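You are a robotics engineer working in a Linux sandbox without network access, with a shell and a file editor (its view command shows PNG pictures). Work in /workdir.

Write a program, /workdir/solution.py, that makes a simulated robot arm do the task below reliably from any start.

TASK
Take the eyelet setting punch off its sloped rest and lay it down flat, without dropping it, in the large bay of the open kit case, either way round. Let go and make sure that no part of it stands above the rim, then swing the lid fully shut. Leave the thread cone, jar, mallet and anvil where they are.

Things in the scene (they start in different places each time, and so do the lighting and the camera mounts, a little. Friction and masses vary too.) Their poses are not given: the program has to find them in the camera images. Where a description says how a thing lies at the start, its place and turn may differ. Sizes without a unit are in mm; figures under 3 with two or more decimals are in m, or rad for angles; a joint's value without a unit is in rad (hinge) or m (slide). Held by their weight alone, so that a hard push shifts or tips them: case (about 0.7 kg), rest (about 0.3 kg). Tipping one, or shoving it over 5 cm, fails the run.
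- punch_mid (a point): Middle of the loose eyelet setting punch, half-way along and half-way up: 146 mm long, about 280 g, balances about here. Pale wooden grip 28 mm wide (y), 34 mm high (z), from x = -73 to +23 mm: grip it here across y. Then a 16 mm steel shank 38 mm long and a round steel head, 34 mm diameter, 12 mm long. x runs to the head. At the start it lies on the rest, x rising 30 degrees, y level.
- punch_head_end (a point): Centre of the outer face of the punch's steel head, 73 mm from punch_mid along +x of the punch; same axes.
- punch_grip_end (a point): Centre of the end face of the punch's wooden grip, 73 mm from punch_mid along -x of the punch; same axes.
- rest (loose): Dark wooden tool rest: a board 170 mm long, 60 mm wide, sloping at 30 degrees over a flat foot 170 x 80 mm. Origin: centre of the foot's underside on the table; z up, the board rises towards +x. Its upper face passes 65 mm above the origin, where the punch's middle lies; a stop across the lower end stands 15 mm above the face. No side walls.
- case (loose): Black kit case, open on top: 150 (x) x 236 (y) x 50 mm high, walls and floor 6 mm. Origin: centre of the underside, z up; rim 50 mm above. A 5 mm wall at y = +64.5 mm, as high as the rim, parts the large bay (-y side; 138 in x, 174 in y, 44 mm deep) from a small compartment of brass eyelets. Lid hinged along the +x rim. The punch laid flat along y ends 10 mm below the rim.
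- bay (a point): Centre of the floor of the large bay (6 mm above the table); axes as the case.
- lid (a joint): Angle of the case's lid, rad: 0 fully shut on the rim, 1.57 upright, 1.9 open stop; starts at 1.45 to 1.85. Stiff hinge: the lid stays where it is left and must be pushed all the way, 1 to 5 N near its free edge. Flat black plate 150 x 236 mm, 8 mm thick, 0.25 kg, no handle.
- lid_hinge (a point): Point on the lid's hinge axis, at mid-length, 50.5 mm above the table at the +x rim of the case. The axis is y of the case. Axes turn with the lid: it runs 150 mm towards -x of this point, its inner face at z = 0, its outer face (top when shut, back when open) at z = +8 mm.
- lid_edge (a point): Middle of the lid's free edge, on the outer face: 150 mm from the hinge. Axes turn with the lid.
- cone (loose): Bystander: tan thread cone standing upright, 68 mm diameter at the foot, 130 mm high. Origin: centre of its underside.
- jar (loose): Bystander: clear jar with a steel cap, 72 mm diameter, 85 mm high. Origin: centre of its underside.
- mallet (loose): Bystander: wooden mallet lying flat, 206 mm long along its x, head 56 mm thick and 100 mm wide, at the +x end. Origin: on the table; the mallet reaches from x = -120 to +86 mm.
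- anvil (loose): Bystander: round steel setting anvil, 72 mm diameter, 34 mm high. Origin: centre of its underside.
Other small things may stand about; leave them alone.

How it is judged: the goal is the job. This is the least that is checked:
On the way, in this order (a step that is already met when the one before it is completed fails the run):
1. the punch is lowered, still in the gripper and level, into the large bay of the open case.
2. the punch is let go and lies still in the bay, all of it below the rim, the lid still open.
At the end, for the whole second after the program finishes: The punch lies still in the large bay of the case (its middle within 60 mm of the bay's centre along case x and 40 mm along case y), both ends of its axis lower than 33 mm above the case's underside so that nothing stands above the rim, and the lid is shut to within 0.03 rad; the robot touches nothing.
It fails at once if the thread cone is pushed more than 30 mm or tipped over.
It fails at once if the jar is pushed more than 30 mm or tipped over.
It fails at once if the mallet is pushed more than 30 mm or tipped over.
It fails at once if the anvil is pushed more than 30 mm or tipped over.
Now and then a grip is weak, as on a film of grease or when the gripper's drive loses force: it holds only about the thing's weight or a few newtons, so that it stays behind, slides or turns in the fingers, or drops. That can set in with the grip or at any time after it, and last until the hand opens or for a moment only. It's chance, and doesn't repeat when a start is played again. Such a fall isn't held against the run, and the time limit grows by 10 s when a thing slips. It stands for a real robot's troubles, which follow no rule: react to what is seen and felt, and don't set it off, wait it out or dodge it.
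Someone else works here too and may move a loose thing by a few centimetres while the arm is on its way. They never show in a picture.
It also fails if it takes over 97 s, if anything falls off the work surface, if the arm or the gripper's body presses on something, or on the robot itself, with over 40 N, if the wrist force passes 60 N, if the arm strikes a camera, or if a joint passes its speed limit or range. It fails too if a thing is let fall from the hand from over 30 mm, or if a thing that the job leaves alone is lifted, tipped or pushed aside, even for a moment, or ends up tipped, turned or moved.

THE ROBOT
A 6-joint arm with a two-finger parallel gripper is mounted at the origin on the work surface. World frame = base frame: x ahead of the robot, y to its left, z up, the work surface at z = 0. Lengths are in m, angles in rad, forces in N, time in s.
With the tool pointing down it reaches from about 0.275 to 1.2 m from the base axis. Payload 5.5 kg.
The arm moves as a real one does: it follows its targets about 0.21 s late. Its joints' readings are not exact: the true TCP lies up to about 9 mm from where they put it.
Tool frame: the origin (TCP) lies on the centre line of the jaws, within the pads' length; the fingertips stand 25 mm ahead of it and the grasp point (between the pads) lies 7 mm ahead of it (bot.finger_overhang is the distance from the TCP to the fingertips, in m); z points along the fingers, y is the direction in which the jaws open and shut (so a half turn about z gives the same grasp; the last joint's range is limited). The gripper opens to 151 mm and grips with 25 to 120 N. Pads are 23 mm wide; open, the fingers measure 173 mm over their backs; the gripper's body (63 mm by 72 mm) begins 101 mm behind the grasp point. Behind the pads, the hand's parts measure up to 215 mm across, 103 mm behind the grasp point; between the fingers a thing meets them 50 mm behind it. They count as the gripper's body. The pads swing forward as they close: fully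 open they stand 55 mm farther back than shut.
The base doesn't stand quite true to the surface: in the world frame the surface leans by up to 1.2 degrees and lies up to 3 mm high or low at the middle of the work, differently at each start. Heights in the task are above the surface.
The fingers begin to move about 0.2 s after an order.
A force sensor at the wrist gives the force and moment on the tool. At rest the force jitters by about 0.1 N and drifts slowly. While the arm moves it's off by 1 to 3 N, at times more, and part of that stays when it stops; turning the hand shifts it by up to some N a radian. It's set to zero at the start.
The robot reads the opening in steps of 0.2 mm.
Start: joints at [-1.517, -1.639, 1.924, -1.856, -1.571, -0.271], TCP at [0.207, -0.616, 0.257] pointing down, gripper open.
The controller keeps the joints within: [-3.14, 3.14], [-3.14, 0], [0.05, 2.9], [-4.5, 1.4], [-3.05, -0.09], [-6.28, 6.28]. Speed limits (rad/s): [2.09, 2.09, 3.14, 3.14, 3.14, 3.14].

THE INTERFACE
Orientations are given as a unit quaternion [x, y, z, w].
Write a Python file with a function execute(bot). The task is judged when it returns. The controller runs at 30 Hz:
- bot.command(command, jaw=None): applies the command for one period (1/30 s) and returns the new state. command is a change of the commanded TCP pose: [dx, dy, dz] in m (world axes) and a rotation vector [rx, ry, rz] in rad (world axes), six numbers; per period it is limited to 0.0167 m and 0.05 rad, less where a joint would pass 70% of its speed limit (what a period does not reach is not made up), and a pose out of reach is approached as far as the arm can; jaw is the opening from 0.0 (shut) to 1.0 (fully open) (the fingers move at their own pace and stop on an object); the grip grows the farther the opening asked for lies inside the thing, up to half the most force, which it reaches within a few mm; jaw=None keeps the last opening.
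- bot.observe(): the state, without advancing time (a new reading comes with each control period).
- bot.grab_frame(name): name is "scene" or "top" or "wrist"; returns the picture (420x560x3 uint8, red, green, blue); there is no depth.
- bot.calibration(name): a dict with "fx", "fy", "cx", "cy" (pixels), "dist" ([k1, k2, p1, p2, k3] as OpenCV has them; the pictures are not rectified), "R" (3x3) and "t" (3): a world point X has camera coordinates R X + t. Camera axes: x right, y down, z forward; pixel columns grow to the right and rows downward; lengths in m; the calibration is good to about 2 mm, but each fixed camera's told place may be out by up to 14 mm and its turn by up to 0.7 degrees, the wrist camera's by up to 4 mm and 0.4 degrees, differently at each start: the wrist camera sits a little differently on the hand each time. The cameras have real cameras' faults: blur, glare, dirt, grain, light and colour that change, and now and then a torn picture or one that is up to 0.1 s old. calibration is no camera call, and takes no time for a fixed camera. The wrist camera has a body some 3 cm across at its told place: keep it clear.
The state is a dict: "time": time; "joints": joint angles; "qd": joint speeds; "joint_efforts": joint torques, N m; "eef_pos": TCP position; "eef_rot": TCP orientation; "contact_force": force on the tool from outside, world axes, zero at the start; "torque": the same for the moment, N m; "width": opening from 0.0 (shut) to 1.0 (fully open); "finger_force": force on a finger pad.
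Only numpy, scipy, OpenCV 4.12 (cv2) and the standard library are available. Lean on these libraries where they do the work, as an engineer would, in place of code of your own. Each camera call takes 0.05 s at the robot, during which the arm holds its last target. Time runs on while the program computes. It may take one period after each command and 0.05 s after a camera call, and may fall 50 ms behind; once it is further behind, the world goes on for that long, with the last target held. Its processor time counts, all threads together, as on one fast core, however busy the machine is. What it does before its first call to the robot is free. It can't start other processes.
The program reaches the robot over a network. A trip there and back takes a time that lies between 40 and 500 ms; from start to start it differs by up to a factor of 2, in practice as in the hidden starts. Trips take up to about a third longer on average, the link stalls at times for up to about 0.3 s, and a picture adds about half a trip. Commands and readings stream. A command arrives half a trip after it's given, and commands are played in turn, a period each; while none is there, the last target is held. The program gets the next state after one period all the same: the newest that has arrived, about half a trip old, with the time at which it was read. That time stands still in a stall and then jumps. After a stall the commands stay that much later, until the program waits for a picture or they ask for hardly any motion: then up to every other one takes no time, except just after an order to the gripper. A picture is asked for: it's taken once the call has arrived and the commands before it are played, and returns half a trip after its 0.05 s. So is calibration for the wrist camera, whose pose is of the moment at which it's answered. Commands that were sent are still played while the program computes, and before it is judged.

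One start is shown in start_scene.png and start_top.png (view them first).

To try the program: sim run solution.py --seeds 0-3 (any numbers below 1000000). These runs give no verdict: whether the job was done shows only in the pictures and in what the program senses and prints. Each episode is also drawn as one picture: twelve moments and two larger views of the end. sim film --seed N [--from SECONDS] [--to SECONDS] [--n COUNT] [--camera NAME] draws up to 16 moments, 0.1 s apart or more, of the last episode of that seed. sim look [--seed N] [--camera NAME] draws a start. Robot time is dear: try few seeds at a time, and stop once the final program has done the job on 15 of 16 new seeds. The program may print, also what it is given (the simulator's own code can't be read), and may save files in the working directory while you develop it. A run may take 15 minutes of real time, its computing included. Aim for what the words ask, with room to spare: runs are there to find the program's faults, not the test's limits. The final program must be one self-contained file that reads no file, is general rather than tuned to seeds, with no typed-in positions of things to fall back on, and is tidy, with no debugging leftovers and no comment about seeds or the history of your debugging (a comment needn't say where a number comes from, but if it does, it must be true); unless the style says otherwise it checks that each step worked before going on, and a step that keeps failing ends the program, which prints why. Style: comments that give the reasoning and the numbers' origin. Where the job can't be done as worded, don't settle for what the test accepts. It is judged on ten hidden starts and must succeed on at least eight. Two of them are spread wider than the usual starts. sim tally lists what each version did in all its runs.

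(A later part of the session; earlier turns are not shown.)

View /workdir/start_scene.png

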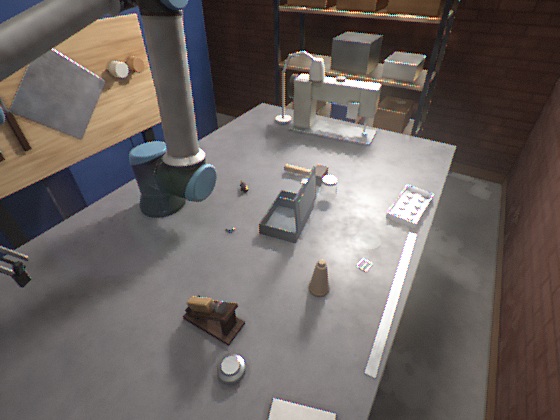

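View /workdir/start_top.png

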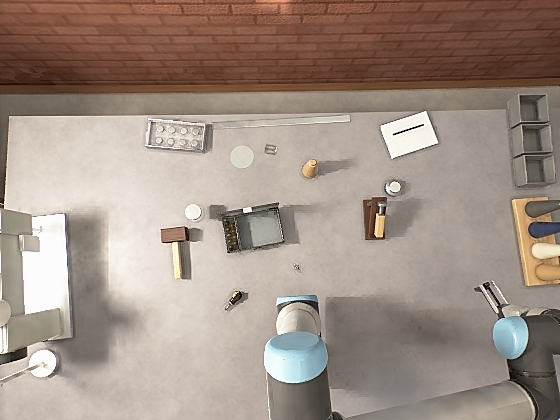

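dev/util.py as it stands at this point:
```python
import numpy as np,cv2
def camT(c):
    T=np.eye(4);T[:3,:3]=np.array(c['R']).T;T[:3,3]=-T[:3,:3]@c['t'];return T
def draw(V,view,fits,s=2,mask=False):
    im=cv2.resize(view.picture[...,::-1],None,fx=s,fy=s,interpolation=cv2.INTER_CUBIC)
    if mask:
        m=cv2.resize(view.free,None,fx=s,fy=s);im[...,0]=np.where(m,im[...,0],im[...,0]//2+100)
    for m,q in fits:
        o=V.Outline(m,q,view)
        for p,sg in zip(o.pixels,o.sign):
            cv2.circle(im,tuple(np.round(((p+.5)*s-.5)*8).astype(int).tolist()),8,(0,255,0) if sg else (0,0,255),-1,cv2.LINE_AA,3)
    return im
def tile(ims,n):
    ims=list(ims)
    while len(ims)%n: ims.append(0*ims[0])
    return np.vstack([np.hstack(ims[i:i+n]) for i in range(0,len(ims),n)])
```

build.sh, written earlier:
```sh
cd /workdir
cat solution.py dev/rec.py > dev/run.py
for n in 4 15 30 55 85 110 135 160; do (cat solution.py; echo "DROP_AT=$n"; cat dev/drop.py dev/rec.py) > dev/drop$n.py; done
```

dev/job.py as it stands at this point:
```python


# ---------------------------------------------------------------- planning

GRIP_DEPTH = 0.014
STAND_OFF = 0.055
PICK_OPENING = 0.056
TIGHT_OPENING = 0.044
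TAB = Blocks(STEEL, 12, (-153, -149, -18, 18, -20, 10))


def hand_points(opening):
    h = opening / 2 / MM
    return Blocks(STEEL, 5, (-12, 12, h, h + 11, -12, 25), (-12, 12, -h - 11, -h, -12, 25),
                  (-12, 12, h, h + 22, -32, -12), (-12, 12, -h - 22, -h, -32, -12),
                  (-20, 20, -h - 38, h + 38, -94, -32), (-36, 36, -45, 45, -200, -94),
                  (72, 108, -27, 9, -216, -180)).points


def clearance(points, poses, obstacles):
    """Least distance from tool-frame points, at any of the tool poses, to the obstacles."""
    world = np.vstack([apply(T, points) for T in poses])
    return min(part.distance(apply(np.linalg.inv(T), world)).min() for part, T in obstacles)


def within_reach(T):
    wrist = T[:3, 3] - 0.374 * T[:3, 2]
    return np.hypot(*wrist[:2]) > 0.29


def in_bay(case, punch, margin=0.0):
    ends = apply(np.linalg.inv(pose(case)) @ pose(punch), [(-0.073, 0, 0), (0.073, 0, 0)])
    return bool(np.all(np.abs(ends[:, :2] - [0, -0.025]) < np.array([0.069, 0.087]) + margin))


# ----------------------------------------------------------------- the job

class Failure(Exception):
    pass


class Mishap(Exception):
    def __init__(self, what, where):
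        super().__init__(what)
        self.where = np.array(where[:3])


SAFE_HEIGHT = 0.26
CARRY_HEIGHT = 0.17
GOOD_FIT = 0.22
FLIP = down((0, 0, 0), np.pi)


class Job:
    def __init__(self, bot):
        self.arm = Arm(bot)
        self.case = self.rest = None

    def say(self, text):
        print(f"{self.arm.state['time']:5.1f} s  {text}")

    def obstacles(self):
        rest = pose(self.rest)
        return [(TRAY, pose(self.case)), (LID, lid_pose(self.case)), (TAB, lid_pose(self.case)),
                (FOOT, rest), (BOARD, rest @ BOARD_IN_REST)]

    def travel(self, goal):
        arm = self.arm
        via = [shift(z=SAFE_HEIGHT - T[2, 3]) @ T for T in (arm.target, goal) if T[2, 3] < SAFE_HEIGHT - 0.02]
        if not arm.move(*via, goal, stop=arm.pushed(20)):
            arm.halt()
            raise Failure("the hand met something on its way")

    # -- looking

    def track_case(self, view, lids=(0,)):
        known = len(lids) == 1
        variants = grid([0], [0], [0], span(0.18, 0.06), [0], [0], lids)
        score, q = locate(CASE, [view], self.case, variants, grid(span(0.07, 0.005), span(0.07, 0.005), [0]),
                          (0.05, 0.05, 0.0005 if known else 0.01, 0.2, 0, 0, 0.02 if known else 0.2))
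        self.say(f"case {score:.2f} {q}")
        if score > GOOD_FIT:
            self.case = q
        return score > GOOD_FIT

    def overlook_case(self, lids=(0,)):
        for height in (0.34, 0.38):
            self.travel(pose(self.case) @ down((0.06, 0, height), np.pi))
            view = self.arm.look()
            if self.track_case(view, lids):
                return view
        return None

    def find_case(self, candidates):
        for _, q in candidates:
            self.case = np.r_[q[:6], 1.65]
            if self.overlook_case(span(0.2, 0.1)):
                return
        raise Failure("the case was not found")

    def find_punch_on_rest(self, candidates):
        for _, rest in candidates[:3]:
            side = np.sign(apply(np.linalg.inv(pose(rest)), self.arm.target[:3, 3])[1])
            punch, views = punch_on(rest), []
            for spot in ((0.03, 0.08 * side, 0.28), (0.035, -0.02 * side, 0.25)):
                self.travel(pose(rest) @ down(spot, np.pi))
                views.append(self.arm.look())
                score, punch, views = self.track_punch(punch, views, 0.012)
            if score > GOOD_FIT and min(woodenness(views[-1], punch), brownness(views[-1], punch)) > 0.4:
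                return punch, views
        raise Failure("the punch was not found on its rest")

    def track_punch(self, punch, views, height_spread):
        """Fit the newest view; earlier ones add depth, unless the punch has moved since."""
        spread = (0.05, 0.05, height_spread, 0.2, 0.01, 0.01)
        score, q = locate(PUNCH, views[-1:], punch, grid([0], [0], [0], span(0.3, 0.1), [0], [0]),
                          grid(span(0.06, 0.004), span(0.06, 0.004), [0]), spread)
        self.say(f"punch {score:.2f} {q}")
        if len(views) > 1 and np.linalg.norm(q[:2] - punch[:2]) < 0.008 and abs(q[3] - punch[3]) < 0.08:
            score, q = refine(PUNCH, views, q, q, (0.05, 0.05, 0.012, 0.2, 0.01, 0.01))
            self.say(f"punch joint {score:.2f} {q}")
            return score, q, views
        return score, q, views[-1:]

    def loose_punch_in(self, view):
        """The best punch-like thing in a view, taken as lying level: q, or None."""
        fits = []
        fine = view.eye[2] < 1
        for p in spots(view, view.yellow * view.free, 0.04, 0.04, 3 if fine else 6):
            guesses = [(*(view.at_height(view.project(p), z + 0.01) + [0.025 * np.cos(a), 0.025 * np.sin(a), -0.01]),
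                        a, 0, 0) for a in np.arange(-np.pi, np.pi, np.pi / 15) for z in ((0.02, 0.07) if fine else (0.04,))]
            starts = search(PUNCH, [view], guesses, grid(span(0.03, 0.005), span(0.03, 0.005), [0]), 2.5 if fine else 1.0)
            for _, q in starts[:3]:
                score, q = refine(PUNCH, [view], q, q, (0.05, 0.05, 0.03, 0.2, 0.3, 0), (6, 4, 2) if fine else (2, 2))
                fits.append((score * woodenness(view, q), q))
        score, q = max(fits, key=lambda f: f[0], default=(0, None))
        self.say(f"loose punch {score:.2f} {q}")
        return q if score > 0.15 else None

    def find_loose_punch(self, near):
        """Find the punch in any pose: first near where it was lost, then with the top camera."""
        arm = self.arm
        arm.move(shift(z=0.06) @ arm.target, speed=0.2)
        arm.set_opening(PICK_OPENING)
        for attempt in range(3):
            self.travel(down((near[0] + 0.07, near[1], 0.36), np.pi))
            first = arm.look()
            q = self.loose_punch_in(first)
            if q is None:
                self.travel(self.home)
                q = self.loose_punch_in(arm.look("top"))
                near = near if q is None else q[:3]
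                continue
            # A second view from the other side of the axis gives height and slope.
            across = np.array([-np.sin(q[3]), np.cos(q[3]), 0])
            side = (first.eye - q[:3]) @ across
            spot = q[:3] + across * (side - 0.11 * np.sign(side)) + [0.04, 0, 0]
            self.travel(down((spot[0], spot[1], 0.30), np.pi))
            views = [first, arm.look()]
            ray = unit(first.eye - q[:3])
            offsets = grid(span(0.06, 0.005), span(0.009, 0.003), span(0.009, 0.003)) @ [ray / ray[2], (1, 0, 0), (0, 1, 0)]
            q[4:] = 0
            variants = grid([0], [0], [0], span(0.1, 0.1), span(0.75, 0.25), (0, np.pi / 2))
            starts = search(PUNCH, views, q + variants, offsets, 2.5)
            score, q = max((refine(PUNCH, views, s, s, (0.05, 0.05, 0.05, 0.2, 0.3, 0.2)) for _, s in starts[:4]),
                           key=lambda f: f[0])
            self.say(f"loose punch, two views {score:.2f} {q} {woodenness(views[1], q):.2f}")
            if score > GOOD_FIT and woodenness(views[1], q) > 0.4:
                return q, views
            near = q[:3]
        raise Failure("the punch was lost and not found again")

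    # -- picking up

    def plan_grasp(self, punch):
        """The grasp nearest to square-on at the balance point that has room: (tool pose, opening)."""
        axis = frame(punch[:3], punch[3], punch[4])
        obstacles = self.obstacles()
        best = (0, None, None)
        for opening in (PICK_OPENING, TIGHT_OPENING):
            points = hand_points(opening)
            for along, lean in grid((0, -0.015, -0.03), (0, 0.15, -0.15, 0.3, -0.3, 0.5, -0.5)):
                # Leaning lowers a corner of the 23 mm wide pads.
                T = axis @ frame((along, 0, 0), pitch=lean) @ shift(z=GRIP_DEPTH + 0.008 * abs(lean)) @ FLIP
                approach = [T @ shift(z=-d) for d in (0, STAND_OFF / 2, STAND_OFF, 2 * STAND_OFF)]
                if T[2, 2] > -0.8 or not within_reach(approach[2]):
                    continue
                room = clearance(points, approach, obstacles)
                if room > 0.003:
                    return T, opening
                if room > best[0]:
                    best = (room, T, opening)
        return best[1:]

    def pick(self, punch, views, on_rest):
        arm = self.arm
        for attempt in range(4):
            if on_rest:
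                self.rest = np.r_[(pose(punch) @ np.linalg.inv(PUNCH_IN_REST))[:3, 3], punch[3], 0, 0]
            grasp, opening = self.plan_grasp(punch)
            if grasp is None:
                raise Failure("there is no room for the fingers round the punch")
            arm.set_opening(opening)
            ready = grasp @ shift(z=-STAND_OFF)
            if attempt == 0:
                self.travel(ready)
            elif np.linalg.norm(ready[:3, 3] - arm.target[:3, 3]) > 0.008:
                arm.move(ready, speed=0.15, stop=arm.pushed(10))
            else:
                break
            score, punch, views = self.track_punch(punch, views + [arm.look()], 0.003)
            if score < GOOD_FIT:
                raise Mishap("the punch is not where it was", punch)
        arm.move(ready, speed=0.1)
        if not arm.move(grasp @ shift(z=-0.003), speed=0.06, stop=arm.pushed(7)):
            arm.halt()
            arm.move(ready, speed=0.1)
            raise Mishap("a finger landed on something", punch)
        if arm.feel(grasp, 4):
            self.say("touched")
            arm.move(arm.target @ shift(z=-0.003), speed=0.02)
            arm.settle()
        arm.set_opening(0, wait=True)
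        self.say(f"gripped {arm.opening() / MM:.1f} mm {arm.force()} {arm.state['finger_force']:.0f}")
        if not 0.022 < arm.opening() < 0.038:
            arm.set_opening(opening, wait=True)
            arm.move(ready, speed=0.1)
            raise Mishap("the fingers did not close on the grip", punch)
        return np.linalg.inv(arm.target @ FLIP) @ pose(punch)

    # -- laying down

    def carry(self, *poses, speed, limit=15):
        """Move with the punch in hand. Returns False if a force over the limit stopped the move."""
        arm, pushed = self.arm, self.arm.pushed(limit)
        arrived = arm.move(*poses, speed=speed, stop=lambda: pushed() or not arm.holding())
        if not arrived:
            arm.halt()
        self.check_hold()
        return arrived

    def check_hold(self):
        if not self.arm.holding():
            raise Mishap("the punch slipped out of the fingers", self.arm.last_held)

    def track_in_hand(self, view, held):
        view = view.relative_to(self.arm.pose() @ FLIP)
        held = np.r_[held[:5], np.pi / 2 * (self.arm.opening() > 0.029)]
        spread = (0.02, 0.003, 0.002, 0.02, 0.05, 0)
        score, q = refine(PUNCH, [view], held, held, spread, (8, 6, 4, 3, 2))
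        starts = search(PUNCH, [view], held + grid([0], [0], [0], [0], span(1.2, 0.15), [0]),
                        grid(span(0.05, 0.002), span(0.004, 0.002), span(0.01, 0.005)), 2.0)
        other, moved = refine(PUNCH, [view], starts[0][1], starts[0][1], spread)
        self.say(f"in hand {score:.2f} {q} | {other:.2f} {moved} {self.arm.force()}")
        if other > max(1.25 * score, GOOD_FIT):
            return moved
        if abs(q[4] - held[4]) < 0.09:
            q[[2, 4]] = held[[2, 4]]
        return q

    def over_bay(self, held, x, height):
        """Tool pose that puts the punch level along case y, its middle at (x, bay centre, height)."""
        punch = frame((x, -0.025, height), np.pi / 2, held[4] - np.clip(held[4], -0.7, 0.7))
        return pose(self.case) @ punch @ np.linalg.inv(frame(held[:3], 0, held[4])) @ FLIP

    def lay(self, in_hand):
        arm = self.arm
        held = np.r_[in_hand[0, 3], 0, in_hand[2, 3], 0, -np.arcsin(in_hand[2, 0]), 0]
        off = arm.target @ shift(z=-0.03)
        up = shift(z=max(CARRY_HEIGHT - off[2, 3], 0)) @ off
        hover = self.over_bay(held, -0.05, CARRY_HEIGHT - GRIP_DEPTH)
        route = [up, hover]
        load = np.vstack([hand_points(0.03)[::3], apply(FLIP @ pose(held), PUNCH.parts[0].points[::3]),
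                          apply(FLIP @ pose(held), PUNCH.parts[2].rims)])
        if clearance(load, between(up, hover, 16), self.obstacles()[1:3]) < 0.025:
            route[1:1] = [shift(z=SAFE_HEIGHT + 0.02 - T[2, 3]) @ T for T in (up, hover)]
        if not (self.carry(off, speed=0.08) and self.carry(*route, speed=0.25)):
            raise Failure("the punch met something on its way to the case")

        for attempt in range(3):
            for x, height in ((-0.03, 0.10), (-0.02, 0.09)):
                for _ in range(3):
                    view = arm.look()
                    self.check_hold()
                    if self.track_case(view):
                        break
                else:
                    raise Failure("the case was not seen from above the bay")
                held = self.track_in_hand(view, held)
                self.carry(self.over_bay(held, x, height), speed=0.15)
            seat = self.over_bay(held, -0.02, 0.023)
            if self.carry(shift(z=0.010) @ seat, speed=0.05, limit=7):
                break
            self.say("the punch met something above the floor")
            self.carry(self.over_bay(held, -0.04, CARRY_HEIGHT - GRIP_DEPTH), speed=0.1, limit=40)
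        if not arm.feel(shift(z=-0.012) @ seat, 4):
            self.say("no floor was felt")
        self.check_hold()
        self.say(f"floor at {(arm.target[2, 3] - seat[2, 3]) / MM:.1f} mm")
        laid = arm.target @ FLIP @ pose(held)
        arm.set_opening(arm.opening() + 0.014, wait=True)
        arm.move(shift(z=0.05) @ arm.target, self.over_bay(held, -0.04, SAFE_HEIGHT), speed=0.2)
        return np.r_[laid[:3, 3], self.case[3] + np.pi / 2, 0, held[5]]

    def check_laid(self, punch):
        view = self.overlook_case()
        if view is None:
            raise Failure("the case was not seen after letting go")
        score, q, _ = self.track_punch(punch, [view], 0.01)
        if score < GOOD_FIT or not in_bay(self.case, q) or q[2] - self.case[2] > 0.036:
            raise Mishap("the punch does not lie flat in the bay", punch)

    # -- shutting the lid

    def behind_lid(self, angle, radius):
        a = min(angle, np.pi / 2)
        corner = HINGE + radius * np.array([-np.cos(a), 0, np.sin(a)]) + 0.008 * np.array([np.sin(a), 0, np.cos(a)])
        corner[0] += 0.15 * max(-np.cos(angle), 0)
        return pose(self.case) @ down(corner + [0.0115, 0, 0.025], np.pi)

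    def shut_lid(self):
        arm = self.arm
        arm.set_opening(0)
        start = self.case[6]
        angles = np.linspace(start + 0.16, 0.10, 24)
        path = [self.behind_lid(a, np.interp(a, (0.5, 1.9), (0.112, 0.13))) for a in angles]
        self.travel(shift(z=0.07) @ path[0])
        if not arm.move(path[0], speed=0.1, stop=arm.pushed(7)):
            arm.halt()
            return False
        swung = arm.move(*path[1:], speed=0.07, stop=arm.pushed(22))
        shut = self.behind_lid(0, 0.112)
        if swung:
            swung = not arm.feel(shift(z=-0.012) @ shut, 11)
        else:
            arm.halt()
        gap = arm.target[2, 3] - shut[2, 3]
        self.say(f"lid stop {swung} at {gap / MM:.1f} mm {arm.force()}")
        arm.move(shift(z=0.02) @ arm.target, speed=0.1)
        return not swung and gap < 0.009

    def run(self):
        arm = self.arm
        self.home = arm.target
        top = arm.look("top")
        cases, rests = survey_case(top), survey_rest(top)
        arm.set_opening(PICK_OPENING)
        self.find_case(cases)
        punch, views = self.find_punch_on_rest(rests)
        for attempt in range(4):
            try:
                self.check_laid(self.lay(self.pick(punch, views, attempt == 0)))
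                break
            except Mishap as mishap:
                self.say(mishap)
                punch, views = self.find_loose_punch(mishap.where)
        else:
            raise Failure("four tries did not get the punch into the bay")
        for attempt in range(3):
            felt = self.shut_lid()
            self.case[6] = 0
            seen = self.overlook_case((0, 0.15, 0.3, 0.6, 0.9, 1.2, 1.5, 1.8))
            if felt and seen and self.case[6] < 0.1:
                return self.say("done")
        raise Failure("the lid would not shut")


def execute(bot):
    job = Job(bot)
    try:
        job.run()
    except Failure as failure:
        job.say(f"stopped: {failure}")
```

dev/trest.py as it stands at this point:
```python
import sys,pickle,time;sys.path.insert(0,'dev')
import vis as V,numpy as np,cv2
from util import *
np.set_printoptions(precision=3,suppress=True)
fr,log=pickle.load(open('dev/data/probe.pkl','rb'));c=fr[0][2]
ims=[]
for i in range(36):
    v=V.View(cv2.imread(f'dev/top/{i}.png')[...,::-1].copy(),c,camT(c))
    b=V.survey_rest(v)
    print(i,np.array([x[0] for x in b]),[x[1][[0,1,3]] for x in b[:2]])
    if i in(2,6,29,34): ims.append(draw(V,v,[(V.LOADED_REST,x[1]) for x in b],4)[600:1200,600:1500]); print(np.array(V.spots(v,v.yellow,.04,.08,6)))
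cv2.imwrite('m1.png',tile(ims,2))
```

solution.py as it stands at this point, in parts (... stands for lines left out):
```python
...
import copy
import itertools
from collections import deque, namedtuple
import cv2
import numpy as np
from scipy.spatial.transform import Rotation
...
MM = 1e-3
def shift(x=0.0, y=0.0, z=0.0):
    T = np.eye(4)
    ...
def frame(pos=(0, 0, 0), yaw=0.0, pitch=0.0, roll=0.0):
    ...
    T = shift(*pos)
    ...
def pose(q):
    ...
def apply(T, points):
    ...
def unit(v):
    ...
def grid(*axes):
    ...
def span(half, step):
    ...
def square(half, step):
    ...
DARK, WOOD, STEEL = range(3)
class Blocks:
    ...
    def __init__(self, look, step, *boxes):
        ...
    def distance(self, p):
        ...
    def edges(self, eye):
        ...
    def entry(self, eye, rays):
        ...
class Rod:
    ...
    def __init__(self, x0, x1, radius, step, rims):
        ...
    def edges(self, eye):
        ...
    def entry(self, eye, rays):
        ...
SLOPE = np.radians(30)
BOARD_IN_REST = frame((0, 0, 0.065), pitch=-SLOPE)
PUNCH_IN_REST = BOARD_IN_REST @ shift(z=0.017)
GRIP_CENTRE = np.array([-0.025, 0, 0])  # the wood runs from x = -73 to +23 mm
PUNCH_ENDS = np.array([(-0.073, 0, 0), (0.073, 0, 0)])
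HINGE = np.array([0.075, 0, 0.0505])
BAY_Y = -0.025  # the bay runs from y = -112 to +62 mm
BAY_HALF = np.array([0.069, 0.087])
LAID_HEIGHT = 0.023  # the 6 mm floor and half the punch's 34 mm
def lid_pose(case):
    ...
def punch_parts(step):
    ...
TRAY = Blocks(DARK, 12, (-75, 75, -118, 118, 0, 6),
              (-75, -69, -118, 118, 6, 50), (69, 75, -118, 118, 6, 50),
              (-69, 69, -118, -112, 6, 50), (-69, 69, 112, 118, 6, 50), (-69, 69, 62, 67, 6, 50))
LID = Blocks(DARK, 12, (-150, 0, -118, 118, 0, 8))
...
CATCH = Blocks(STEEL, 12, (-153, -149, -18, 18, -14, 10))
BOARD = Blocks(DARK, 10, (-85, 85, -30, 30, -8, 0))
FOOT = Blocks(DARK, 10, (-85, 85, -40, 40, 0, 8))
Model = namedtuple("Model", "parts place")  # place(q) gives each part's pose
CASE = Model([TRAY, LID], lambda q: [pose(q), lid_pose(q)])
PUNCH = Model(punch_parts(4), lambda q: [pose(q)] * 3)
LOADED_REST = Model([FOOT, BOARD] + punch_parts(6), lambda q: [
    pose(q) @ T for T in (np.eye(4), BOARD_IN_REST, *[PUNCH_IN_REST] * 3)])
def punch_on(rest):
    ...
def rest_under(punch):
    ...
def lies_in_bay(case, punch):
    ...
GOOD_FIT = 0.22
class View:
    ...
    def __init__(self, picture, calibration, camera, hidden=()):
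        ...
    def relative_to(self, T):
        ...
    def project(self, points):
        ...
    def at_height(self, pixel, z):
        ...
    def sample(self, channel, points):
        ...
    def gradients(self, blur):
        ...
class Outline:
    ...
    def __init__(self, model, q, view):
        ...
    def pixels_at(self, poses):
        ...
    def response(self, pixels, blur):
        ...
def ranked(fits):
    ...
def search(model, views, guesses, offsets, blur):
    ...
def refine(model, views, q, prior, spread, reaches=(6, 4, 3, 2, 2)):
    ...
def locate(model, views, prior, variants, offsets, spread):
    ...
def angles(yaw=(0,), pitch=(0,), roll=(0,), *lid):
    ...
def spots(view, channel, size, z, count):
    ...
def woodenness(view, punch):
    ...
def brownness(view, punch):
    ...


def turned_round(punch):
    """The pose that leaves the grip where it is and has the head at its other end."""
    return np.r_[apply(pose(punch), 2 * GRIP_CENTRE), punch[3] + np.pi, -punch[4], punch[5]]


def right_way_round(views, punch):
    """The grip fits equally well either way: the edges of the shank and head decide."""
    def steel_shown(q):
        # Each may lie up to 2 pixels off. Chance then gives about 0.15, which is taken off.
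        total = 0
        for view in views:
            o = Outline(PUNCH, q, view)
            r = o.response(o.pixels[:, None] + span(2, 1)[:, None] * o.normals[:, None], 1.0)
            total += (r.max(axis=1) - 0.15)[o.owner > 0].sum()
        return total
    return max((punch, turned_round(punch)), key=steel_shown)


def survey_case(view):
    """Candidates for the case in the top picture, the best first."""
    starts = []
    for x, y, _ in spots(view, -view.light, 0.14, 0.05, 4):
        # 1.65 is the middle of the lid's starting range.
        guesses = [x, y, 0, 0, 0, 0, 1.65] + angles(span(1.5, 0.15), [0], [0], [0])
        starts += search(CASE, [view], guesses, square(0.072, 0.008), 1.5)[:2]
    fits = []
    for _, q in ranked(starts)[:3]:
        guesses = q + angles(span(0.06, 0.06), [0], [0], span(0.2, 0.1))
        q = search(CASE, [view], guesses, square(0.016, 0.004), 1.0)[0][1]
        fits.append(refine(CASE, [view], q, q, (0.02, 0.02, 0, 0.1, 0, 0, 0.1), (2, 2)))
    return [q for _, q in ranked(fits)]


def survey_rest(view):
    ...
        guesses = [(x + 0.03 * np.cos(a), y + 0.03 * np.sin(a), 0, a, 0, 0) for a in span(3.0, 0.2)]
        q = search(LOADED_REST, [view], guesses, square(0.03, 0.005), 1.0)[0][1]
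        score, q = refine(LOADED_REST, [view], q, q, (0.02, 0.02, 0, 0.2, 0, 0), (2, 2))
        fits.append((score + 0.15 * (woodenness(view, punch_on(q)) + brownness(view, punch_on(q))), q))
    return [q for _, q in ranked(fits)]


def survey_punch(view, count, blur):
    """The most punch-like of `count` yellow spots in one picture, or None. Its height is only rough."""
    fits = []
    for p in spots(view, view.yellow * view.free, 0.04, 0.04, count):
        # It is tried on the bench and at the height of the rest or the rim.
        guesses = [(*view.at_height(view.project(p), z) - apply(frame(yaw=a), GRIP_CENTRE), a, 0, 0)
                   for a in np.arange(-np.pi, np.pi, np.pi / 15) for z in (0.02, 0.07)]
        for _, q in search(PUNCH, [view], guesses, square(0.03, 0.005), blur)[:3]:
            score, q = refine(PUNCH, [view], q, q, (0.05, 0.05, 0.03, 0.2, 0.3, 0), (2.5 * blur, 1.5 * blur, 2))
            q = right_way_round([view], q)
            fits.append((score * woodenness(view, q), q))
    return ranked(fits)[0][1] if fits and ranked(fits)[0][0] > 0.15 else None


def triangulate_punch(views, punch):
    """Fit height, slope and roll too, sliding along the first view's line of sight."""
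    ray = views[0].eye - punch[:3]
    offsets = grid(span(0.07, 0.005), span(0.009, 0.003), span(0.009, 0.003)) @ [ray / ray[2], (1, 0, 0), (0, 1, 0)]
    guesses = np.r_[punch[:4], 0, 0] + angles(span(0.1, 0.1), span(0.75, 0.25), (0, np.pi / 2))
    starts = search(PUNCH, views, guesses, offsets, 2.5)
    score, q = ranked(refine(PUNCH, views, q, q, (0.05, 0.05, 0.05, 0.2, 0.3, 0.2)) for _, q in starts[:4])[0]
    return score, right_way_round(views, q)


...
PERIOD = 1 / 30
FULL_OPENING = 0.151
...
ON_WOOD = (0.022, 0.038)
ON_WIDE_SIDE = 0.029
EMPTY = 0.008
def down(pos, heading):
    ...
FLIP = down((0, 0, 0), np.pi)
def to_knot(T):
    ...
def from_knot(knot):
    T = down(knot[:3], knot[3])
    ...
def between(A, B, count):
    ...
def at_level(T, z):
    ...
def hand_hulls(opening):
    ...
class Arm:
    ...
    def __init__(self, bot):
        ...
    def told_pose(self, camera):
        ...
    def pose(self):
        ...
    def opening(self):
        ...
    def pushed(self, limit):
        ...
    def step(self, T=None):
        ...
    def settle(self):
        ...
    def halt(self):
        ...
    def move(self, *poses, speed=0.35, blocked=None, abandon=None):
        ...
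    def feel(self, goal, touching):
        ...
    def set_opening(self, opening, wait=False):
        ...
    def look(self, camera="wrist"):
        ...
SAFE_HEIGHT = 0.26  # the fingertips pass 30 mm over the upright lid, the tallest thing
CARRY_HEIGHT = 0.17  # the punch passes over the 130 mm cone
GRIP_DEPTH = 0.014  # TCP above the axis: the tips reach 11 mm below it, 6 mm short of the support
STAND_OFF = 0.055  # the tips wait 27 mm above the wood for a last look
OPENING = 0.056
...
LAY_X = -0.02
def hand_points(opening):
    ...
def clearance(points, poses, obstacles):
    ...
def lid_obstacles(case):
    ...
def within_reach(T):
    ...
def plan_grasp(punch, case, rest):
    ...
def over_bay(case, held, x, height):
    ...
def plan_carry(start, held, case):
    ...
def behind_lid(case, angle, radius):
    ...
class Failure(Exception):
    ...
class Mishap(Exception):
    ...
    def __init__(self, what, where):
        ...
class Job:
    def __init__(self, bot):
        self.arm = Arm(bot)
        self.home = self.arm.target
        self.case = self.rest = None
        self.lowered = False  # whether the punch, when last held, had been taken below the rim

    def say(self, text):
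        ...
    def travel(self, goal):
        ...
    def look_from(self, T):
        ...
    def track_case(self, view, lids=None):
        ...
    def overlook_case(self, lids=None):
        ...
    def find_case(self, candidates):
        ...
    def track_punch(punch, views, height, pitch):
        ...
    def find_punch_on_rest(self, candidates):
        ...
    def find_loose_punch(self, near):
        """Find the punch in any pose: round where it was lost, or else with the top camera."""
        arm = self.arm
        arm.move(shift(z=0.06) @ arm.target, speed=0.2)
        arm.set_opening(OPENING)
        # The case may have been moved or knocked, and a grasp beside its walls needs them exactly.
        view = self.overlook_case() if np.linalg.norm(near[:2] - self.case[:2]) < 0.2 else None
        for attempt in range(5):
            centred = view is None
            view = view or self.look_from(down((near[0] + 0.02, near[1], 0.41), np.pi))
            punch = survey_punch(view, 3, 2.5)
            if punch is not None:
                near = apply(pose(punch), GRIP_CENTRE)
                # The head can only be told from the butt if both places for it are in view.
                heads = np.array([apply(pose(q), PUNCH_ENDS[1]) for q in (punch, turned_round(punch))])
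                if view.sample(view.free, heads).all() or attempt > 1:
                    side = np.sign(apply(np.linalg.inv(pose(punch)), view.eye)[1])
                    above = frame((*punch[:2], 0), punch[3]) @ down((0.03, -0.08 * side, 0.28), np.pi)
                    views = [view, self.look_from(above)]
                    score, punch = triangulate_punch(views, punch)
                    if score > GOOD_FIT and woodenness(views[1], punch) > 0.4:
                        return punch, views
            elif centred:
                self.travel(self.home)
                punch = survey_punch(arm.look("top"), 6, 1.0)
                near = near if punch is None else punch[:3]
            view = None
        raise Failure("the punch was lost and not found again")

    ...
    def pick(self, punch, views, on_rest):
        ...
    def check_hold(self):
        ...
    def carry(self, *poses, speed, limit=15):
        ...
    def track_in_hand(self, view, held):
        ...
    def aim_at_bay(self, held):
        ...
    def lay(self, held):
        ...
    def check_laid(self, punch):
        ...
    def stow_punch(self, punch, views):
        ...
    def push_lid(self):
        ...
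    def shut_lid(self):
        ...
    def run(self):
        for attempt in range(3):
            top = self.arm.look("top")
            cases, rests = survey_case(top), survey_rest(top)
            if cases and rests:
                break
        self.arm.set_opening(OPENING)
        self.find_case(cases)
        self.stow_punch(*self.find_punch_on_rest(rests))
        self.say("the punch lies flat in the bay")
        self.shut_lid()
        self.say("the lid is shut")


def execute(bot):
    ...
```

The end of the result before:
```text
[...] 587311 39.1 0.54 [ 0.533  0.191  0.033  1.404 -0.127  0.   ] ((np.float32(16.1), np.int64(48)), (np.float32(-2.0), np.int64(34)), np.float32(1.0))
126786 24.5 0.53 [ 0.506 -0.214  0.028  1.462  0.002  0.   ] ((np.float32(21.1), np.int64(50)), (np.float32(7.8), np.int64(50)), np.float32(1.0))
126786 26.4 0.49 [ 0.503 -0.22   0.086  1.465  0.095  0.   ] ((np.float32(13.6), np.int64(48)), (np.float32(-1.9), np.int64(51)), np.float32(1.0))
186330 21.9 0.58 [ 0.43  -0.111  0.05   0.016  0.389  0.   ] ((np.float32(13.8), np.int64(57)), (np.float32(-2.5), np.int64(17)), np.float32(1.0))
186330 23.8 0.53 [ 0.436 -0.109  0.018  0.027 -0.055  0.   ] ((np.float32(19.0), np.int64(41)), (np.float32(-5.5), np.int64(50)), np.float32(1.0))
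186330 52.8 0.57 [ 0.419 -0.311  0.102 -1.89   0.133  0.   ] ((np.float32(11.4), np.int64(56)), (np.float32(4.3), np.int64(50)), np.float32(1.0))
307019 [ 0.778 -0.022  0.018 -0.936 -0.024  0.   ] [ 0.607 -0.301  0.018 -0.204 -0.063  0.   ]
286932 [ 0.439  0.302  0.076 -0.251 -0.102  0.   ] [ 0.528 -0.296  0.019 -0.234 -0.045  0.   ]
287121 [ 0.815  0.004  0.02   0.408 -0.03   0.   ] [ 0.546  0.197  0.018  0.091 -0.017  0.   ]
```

```bash
cd /workdir; python3 - <<'E'
s=open('solution.py').read()
a=s.index('def right_way_round');b=s.index('def survey_case')
s=s[:a]+'''def steel_shown(views, punch):
    """Summed response of the shank's and head's edges: 11 to 22 in a wrist view that shows them."""
    total = 0
    for view in views:
        o = Outline(PUNCH, punch, view)
        # Each may lie up to 2 pixels off. Chance then gives about 0.15, which is taken off.
        r = o.response(o.pixels[:, None] + span(2, 1)[:, None] * o.normals[:, None], 1.0)
        total += (r.max(axis=1) - 0.15)[o.owner > 0].sum()
    return total


def right_way_round(views, punch):
    """The grip fits equally well either way, so the steel decides."""
    return max((punch, turned_round(punch)), key=lambda q: steel_shown(views, q))


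'''+s[b:]
s=s.replace('''    return ranked(fits)[0][1] if fits and ranked(fits)[0][0] > 0.15 else None''','''    return ranked(fits)[0][1] if fits and ranked(fits)[0][0] > GOOD_FIT else None''')
s=s.replace('''    offsets = grid(span(0.07, 0.005), span(0.009, 0.003), span(0.009, 0.003)) @ [ray / ray[2], (1, 0, 0), (0, 1, 0)]
    guesses = np.r_[punch[:4], 0, 0] + angles(span(0.1, 0.1), span(0.75, 0.25), (0, np.pi / 2))
''','''    offsets = grid(span(0.05, 0.005), span(0.009, 0.003), span(0.009, 0.003)) @ [ray / ray[2], (1, 0, 0), (0, 1, 0)]
    # 50 mm up is midway between lying on the bench and lying on the rest.
    middle = views[0].at_height(views[0].project(punch[:3]), 0.05)
    guesses = np.r_[middle, punch[3], 0, 0] + angles(span(0.1, 0.1), span(0.75, 0.25), (0, np.pi / 2))
''')
open('solution.py','w').write(s)
E
cat > dev/tl2.py <<'E'
import sys,pickle,time,glob;sys.path.insert(0,'.');sys.path.insert(0,'dev')
import numpy as np,cv2,solution as V
from solution import *
from util import *
np.set_printoptions(precision=3,suppress=True,linewidth=200)
V.GOOD_FIT=0
for f in sorted(glob.glob('dev/data/r*.pkl')):
    r=pickle.load(open(f,'rb'))
    for i in (1,0):
        v=View(*r['views'][i][1]);q=survey_punch(v,3 if i else 6,2.5 if i else 1.)
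        if q is not None: print(f[-10:],'wrist-no-punch' if i else 'top',q,'%.2f %.2f %.1f'%(search(PUNCH,[v],[q],np.zeros((1,3)),1.)[0][0],woodenness(v,q),steel_shown([v],q)))
E
OMP_NUM_THREADS=1 python3 dev/tl2.py | sort -k2,2
```

```text
126786.pkl top [ 0.493  0.242  0.073  0.183 -0.011  0.   ] 0.46 1.00 25.4
186330.pkl top [ 0.445  0.164  0.012 -0.367 -0.011  0.   ] 0.47 1.00 21.3
286932.pkl top [ 0.528 -0.296  0.019 -0.234 -0.045  0.   ] 0.49 1.00 23.9
287121.pkl top [ 0.546  0.197  0.018  0.091 -0.017  0.   ] 0.48 1.00 11.0
288016.pkl top [ 0.546  0.197  0.018  0.095 -0.011  0.   ] 0.48 1.00 10.5
294104.pkl top [ 0.529 -0.296  0.018 -0.241 -0.055  0.   ] 0.49 1.00 24.0
307019.pkl top [ 0.607 -0.301  0.018 -0.204 -0.063  0.   ] 0.30 1.00 20.7
420974.pkl top [ 0.583  0.263  0.013  0.259 -0.044  0.   ] 0.58 1.00 23.3
535068.pkl top [ 0.483 -0.149  0.017 -0.123 -0.015  0.   ] 0.47 1.00 22.7
587311.pkl top [ 0.589 -0.13   0.018  0.458  0.04   0.   ] 0.40 1.00 19.9
646081.pkl top [ 0.444  0.444  0.071  0.166 -0.007  0.   ] 0.32 0.98 21.0
847175.pkl top [ 0.307  0.428  0.067  0.392 -0.001  0.   ] 0.30 1.00 15.8
126786.pkl wrist-no-punch [ 0.423 -0.158  0.054 -1.671  0.015  0.   ] 0.24 0.08 5.1
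186330.pkl wrist-no-punch [ 0.487 -0.16   0.004  2.861  0.034  0.   ] 0.18 0.96 12.4
286932.pkl wrist-no-punch [ 0.439  0.302  0.076 -0.251 -0.102  0.   ] 0.25 0.95 12.4
287121.pkl wrist-no-punch [ 0.815  0.004  0.02   0.408 -0.03   0.   ] 0.18 1.00 0.0
288016.pkl wrist-no-punch [ 0.782 -0.023  0.075  0.45   0.003  0.   ] 0.18 1.00 0.2
294104.pkl wrist-no-punch [ 0.452  0.3    0.075 -0.209  0.074  0.   ] 0.19 0.90 3.3
307019.pkl wrist-no-punch [ 0.778 -0.022  0.018 -0.936 -0.024  0.   ] 0.26 0.92 0.0
420974.pkl wrist-no-punch [ 0.487 -0.145  0.032  6.044 -0.041  0.   ] 0.24 0.74 15.3
535068.pkl wrist-no-punch [ 0.487 -0.179  0.027  5.977 -0.014  0.   ] 0.35 1.00 4.6
587311.pkl wrist-no-punch [ 0.606 -0.126  0.057  0.241 -0.03   0.   ] 0.34 0.97 16.0
646081.pkl wrist-no-punch [ 0.774 -0.022  0.023 -0.972 -0.074  0.   ] 0.27 0.86 0.0
847175.pkl wrist-no-punch [ 0.472 -0.211  0.067 -2.897  0.031  0.   ] 0.18 0.11 5.7
```

```bash
cd /workdir; python3 - <<'E'
s=open('solution.py').read()
s=s.replace('''def survey_punch(view, count, blur):
    """The most punch-like of `count` yellow spots in one picture, or None. Its height is only rough."""
    fits = []
    for p in spots(view, view.yellow * view.free, 0.04, 0.04, count):
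''','''def survey_decoys(view, case, rest):
    """Places (x, y) that are yellow in the first top picture but not the punch: the cone, the mallet's handle."""
    places = square(0.95, 0.01) + [0, 0, 0.04]
    yellow = cv2.blur(view.yellow, (3, 3)) - cv2.blur(view.yellow, (31, 31))
    apart = [np.linalg.norm(places[:, :2] - q[:2], axis=1) > radius for q, radius in ((case, 0.14), (rest, 0.1))]
    return places[(view.sample(yellow * view.free, places) > 0.12) & apart[0] & apart[1], :2]


def survey_punch(view, decoys, count, blur):
    """The most punch-like of `count` yellow spots in one picture, or None. Its height is only rough."""
    fits = []
    for p in spots(view, view.yellow * view.free, 0.04, 0.04, count):
        # 35 mm covers the top camera's error and the parallax of the cone.
        if (np.linalg.norm(decoys - p[:2], axis=1) < 0.035).any():
            continue
''')
s=s.replace("survey_punch(view, 3, 2.5)","survey_punch(view, self.decoys, 4, 2.5)").replace('survey_punch(arm.look("top"), 6, 1.0)','survey_punch(arm.look("top"), self.decoys, 6, 1.0)')
s=s.replace("if score > GOOD_FIT and woodenness(views[1], punch) > 0.4:","""# The brass eyelets can score up to 0.25 as a punch, so more is asked here.
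                    if score > 0.3 and woodenness(views[1], punch) > 0.4 and steel_shown(views, punch) > 10:""")
s=s.replace("self.case = self.rest = None","self.case = self.rest = self.decoys = None")
s=s.replace('''        self.stow_punch(*self.find_punch_on_rest(rests))
''','''        punch, views = self.find_punch_on_rest(rests)
        self.decoys = survey_decoys(top, self.case, rest_under(punch))
        self.stow_punch(punch, views)
''')
open('solution.py','w').write(s)
E
cat > dev/td.py <<'E'
import sys,pickle;sys.path.insert(0,'.');sys.path.insert(0,'dev')
import solution as V,numpy as np,cv2
from util import *
fr,log=pickle.load(open('dev/data/probe.pkl','rb'));c=fr[0][2]
ims=[]
for i in (0,1,2,6,8,9,11,18,22,29,34,25):
    v=V.View(cv2.imread(f'dev/top/{i}.png')[...,::-1].copy(),c,camT(c))
    d=V.survey_decoys(v,V.survey_case(v)[0],V.survey_rest(v)[0]);im=draw(V,v,[],1)
    for p in v.project(np.c_[d,0*d[:,0]+.04]): cv2.circle(im,tuple(p.round().astype(int).tolist()),1,(255,0,0),-1)
    ims.append(im[100:350])
cv2.imwrite('m1.png',tile(ims,3))
E
OMP_NUM_THREADS=1 python3 dev/td.py; sh dev/build.sh; sim run dev/drop30.py --seeds 14; sim run dev/drop4.py --seeds 18;  sim run dev/drop85.py --seeds 16; sim run dev/drop135.py --seeds 17
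```

View /workdir/m1.png

```text
seed 14: ran (61.28 s, 3.76 s of it while the program computed)
  peaks (forces smoothed over 0.04 s; joint_speed as a share of its limit): {'wrist_N': 27.7, 'joint_speed': 0.55}
  printed:
     14.3 s  punch gripped, opening 26 mm
       DROP 15.1917 [ 0.466 -0.152  0.12 ]
     16.3 s  the punch slipped out of the fingers
     34.1 s  punch gripped, opening 26 mm
     43.4 s  floor felt -2 mm from where it was seen
     48.5 s  the punch lies flat in the bay
     56.5 s  lid stopped +4 mm from where the rim was seen
     59.4 s  the lid is shut
    REC /workdir/dev/data/r535068.pkl
seed 14 drawn, picture: /workdir/pics/film_14_14.png
1 run
seed 18: stopped at 27.42 s: the force at the wrist passed 60 N (27.42 s, 1.88 s of it while the program computed)
  peaks (forces smoothed over 0.04 s; joint_speed as a share of its limit): {'wrist_N': 60.79, 'joint_speed': 0.55}; upsets: ['case was moved 35 mm at 18.5 s']
  printed:
     15.7 s  punch gripped, opening 26 mm
       DROP 15.65 [ 0.569 -0.237  0.096]
     24.0 s  the punch met something above the floor
    REC /workdir/dev/data/r846843.pkl
seed 18 drawn, picture: /workdir/pics/film_15_18.png
1 run
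seed 16: ran (46.48 s, 3.17 s of it while the program computed)
  peaks (forces smoothed over 0.04 s; joint_speed as a share of its limit): {'wrist_N': 16.77, 'joint_speed': 0.49}; upsets: ['case was moved 20 mm at 18.3 s']
  printed:
     16.3 s  punch gripped, opening 26 mm
       DROP 18.9917 [0.5   0.071 0.17 ]
     20.5 s  the punch slipped out of the fingers
     34.1 s  punch gripped, opening 34 mm
     44.6 s  stopped: the punch could not be lined up with the bay
    REC /workdir/dev/data/r587311.pkl
seed 16 drawn, picture: /workdir/pics/film_16_16.png
1 run
seed 17: ran (58.94 s, 7.45 s of it while the program computed)
  peaks (forces smoothed over 0.04 s; joint_speed as a share of its limit): {'wrist_N': 7.04, 'joint_speed': 0.52}
  printed:
     16.4 s  punch gripped, opening 26 mm
       DROP 21.275 [ 0.447 -0.224  0.107]
     22.9 s  the punch slipped out of the fingers
     56.8 s  stopped: the punch was lost and not found again
    REC /workdir/dev/data/r126786.pkl
seed 17 drawn, picture: /workdir/pics/film_17_17.png
1 run
```

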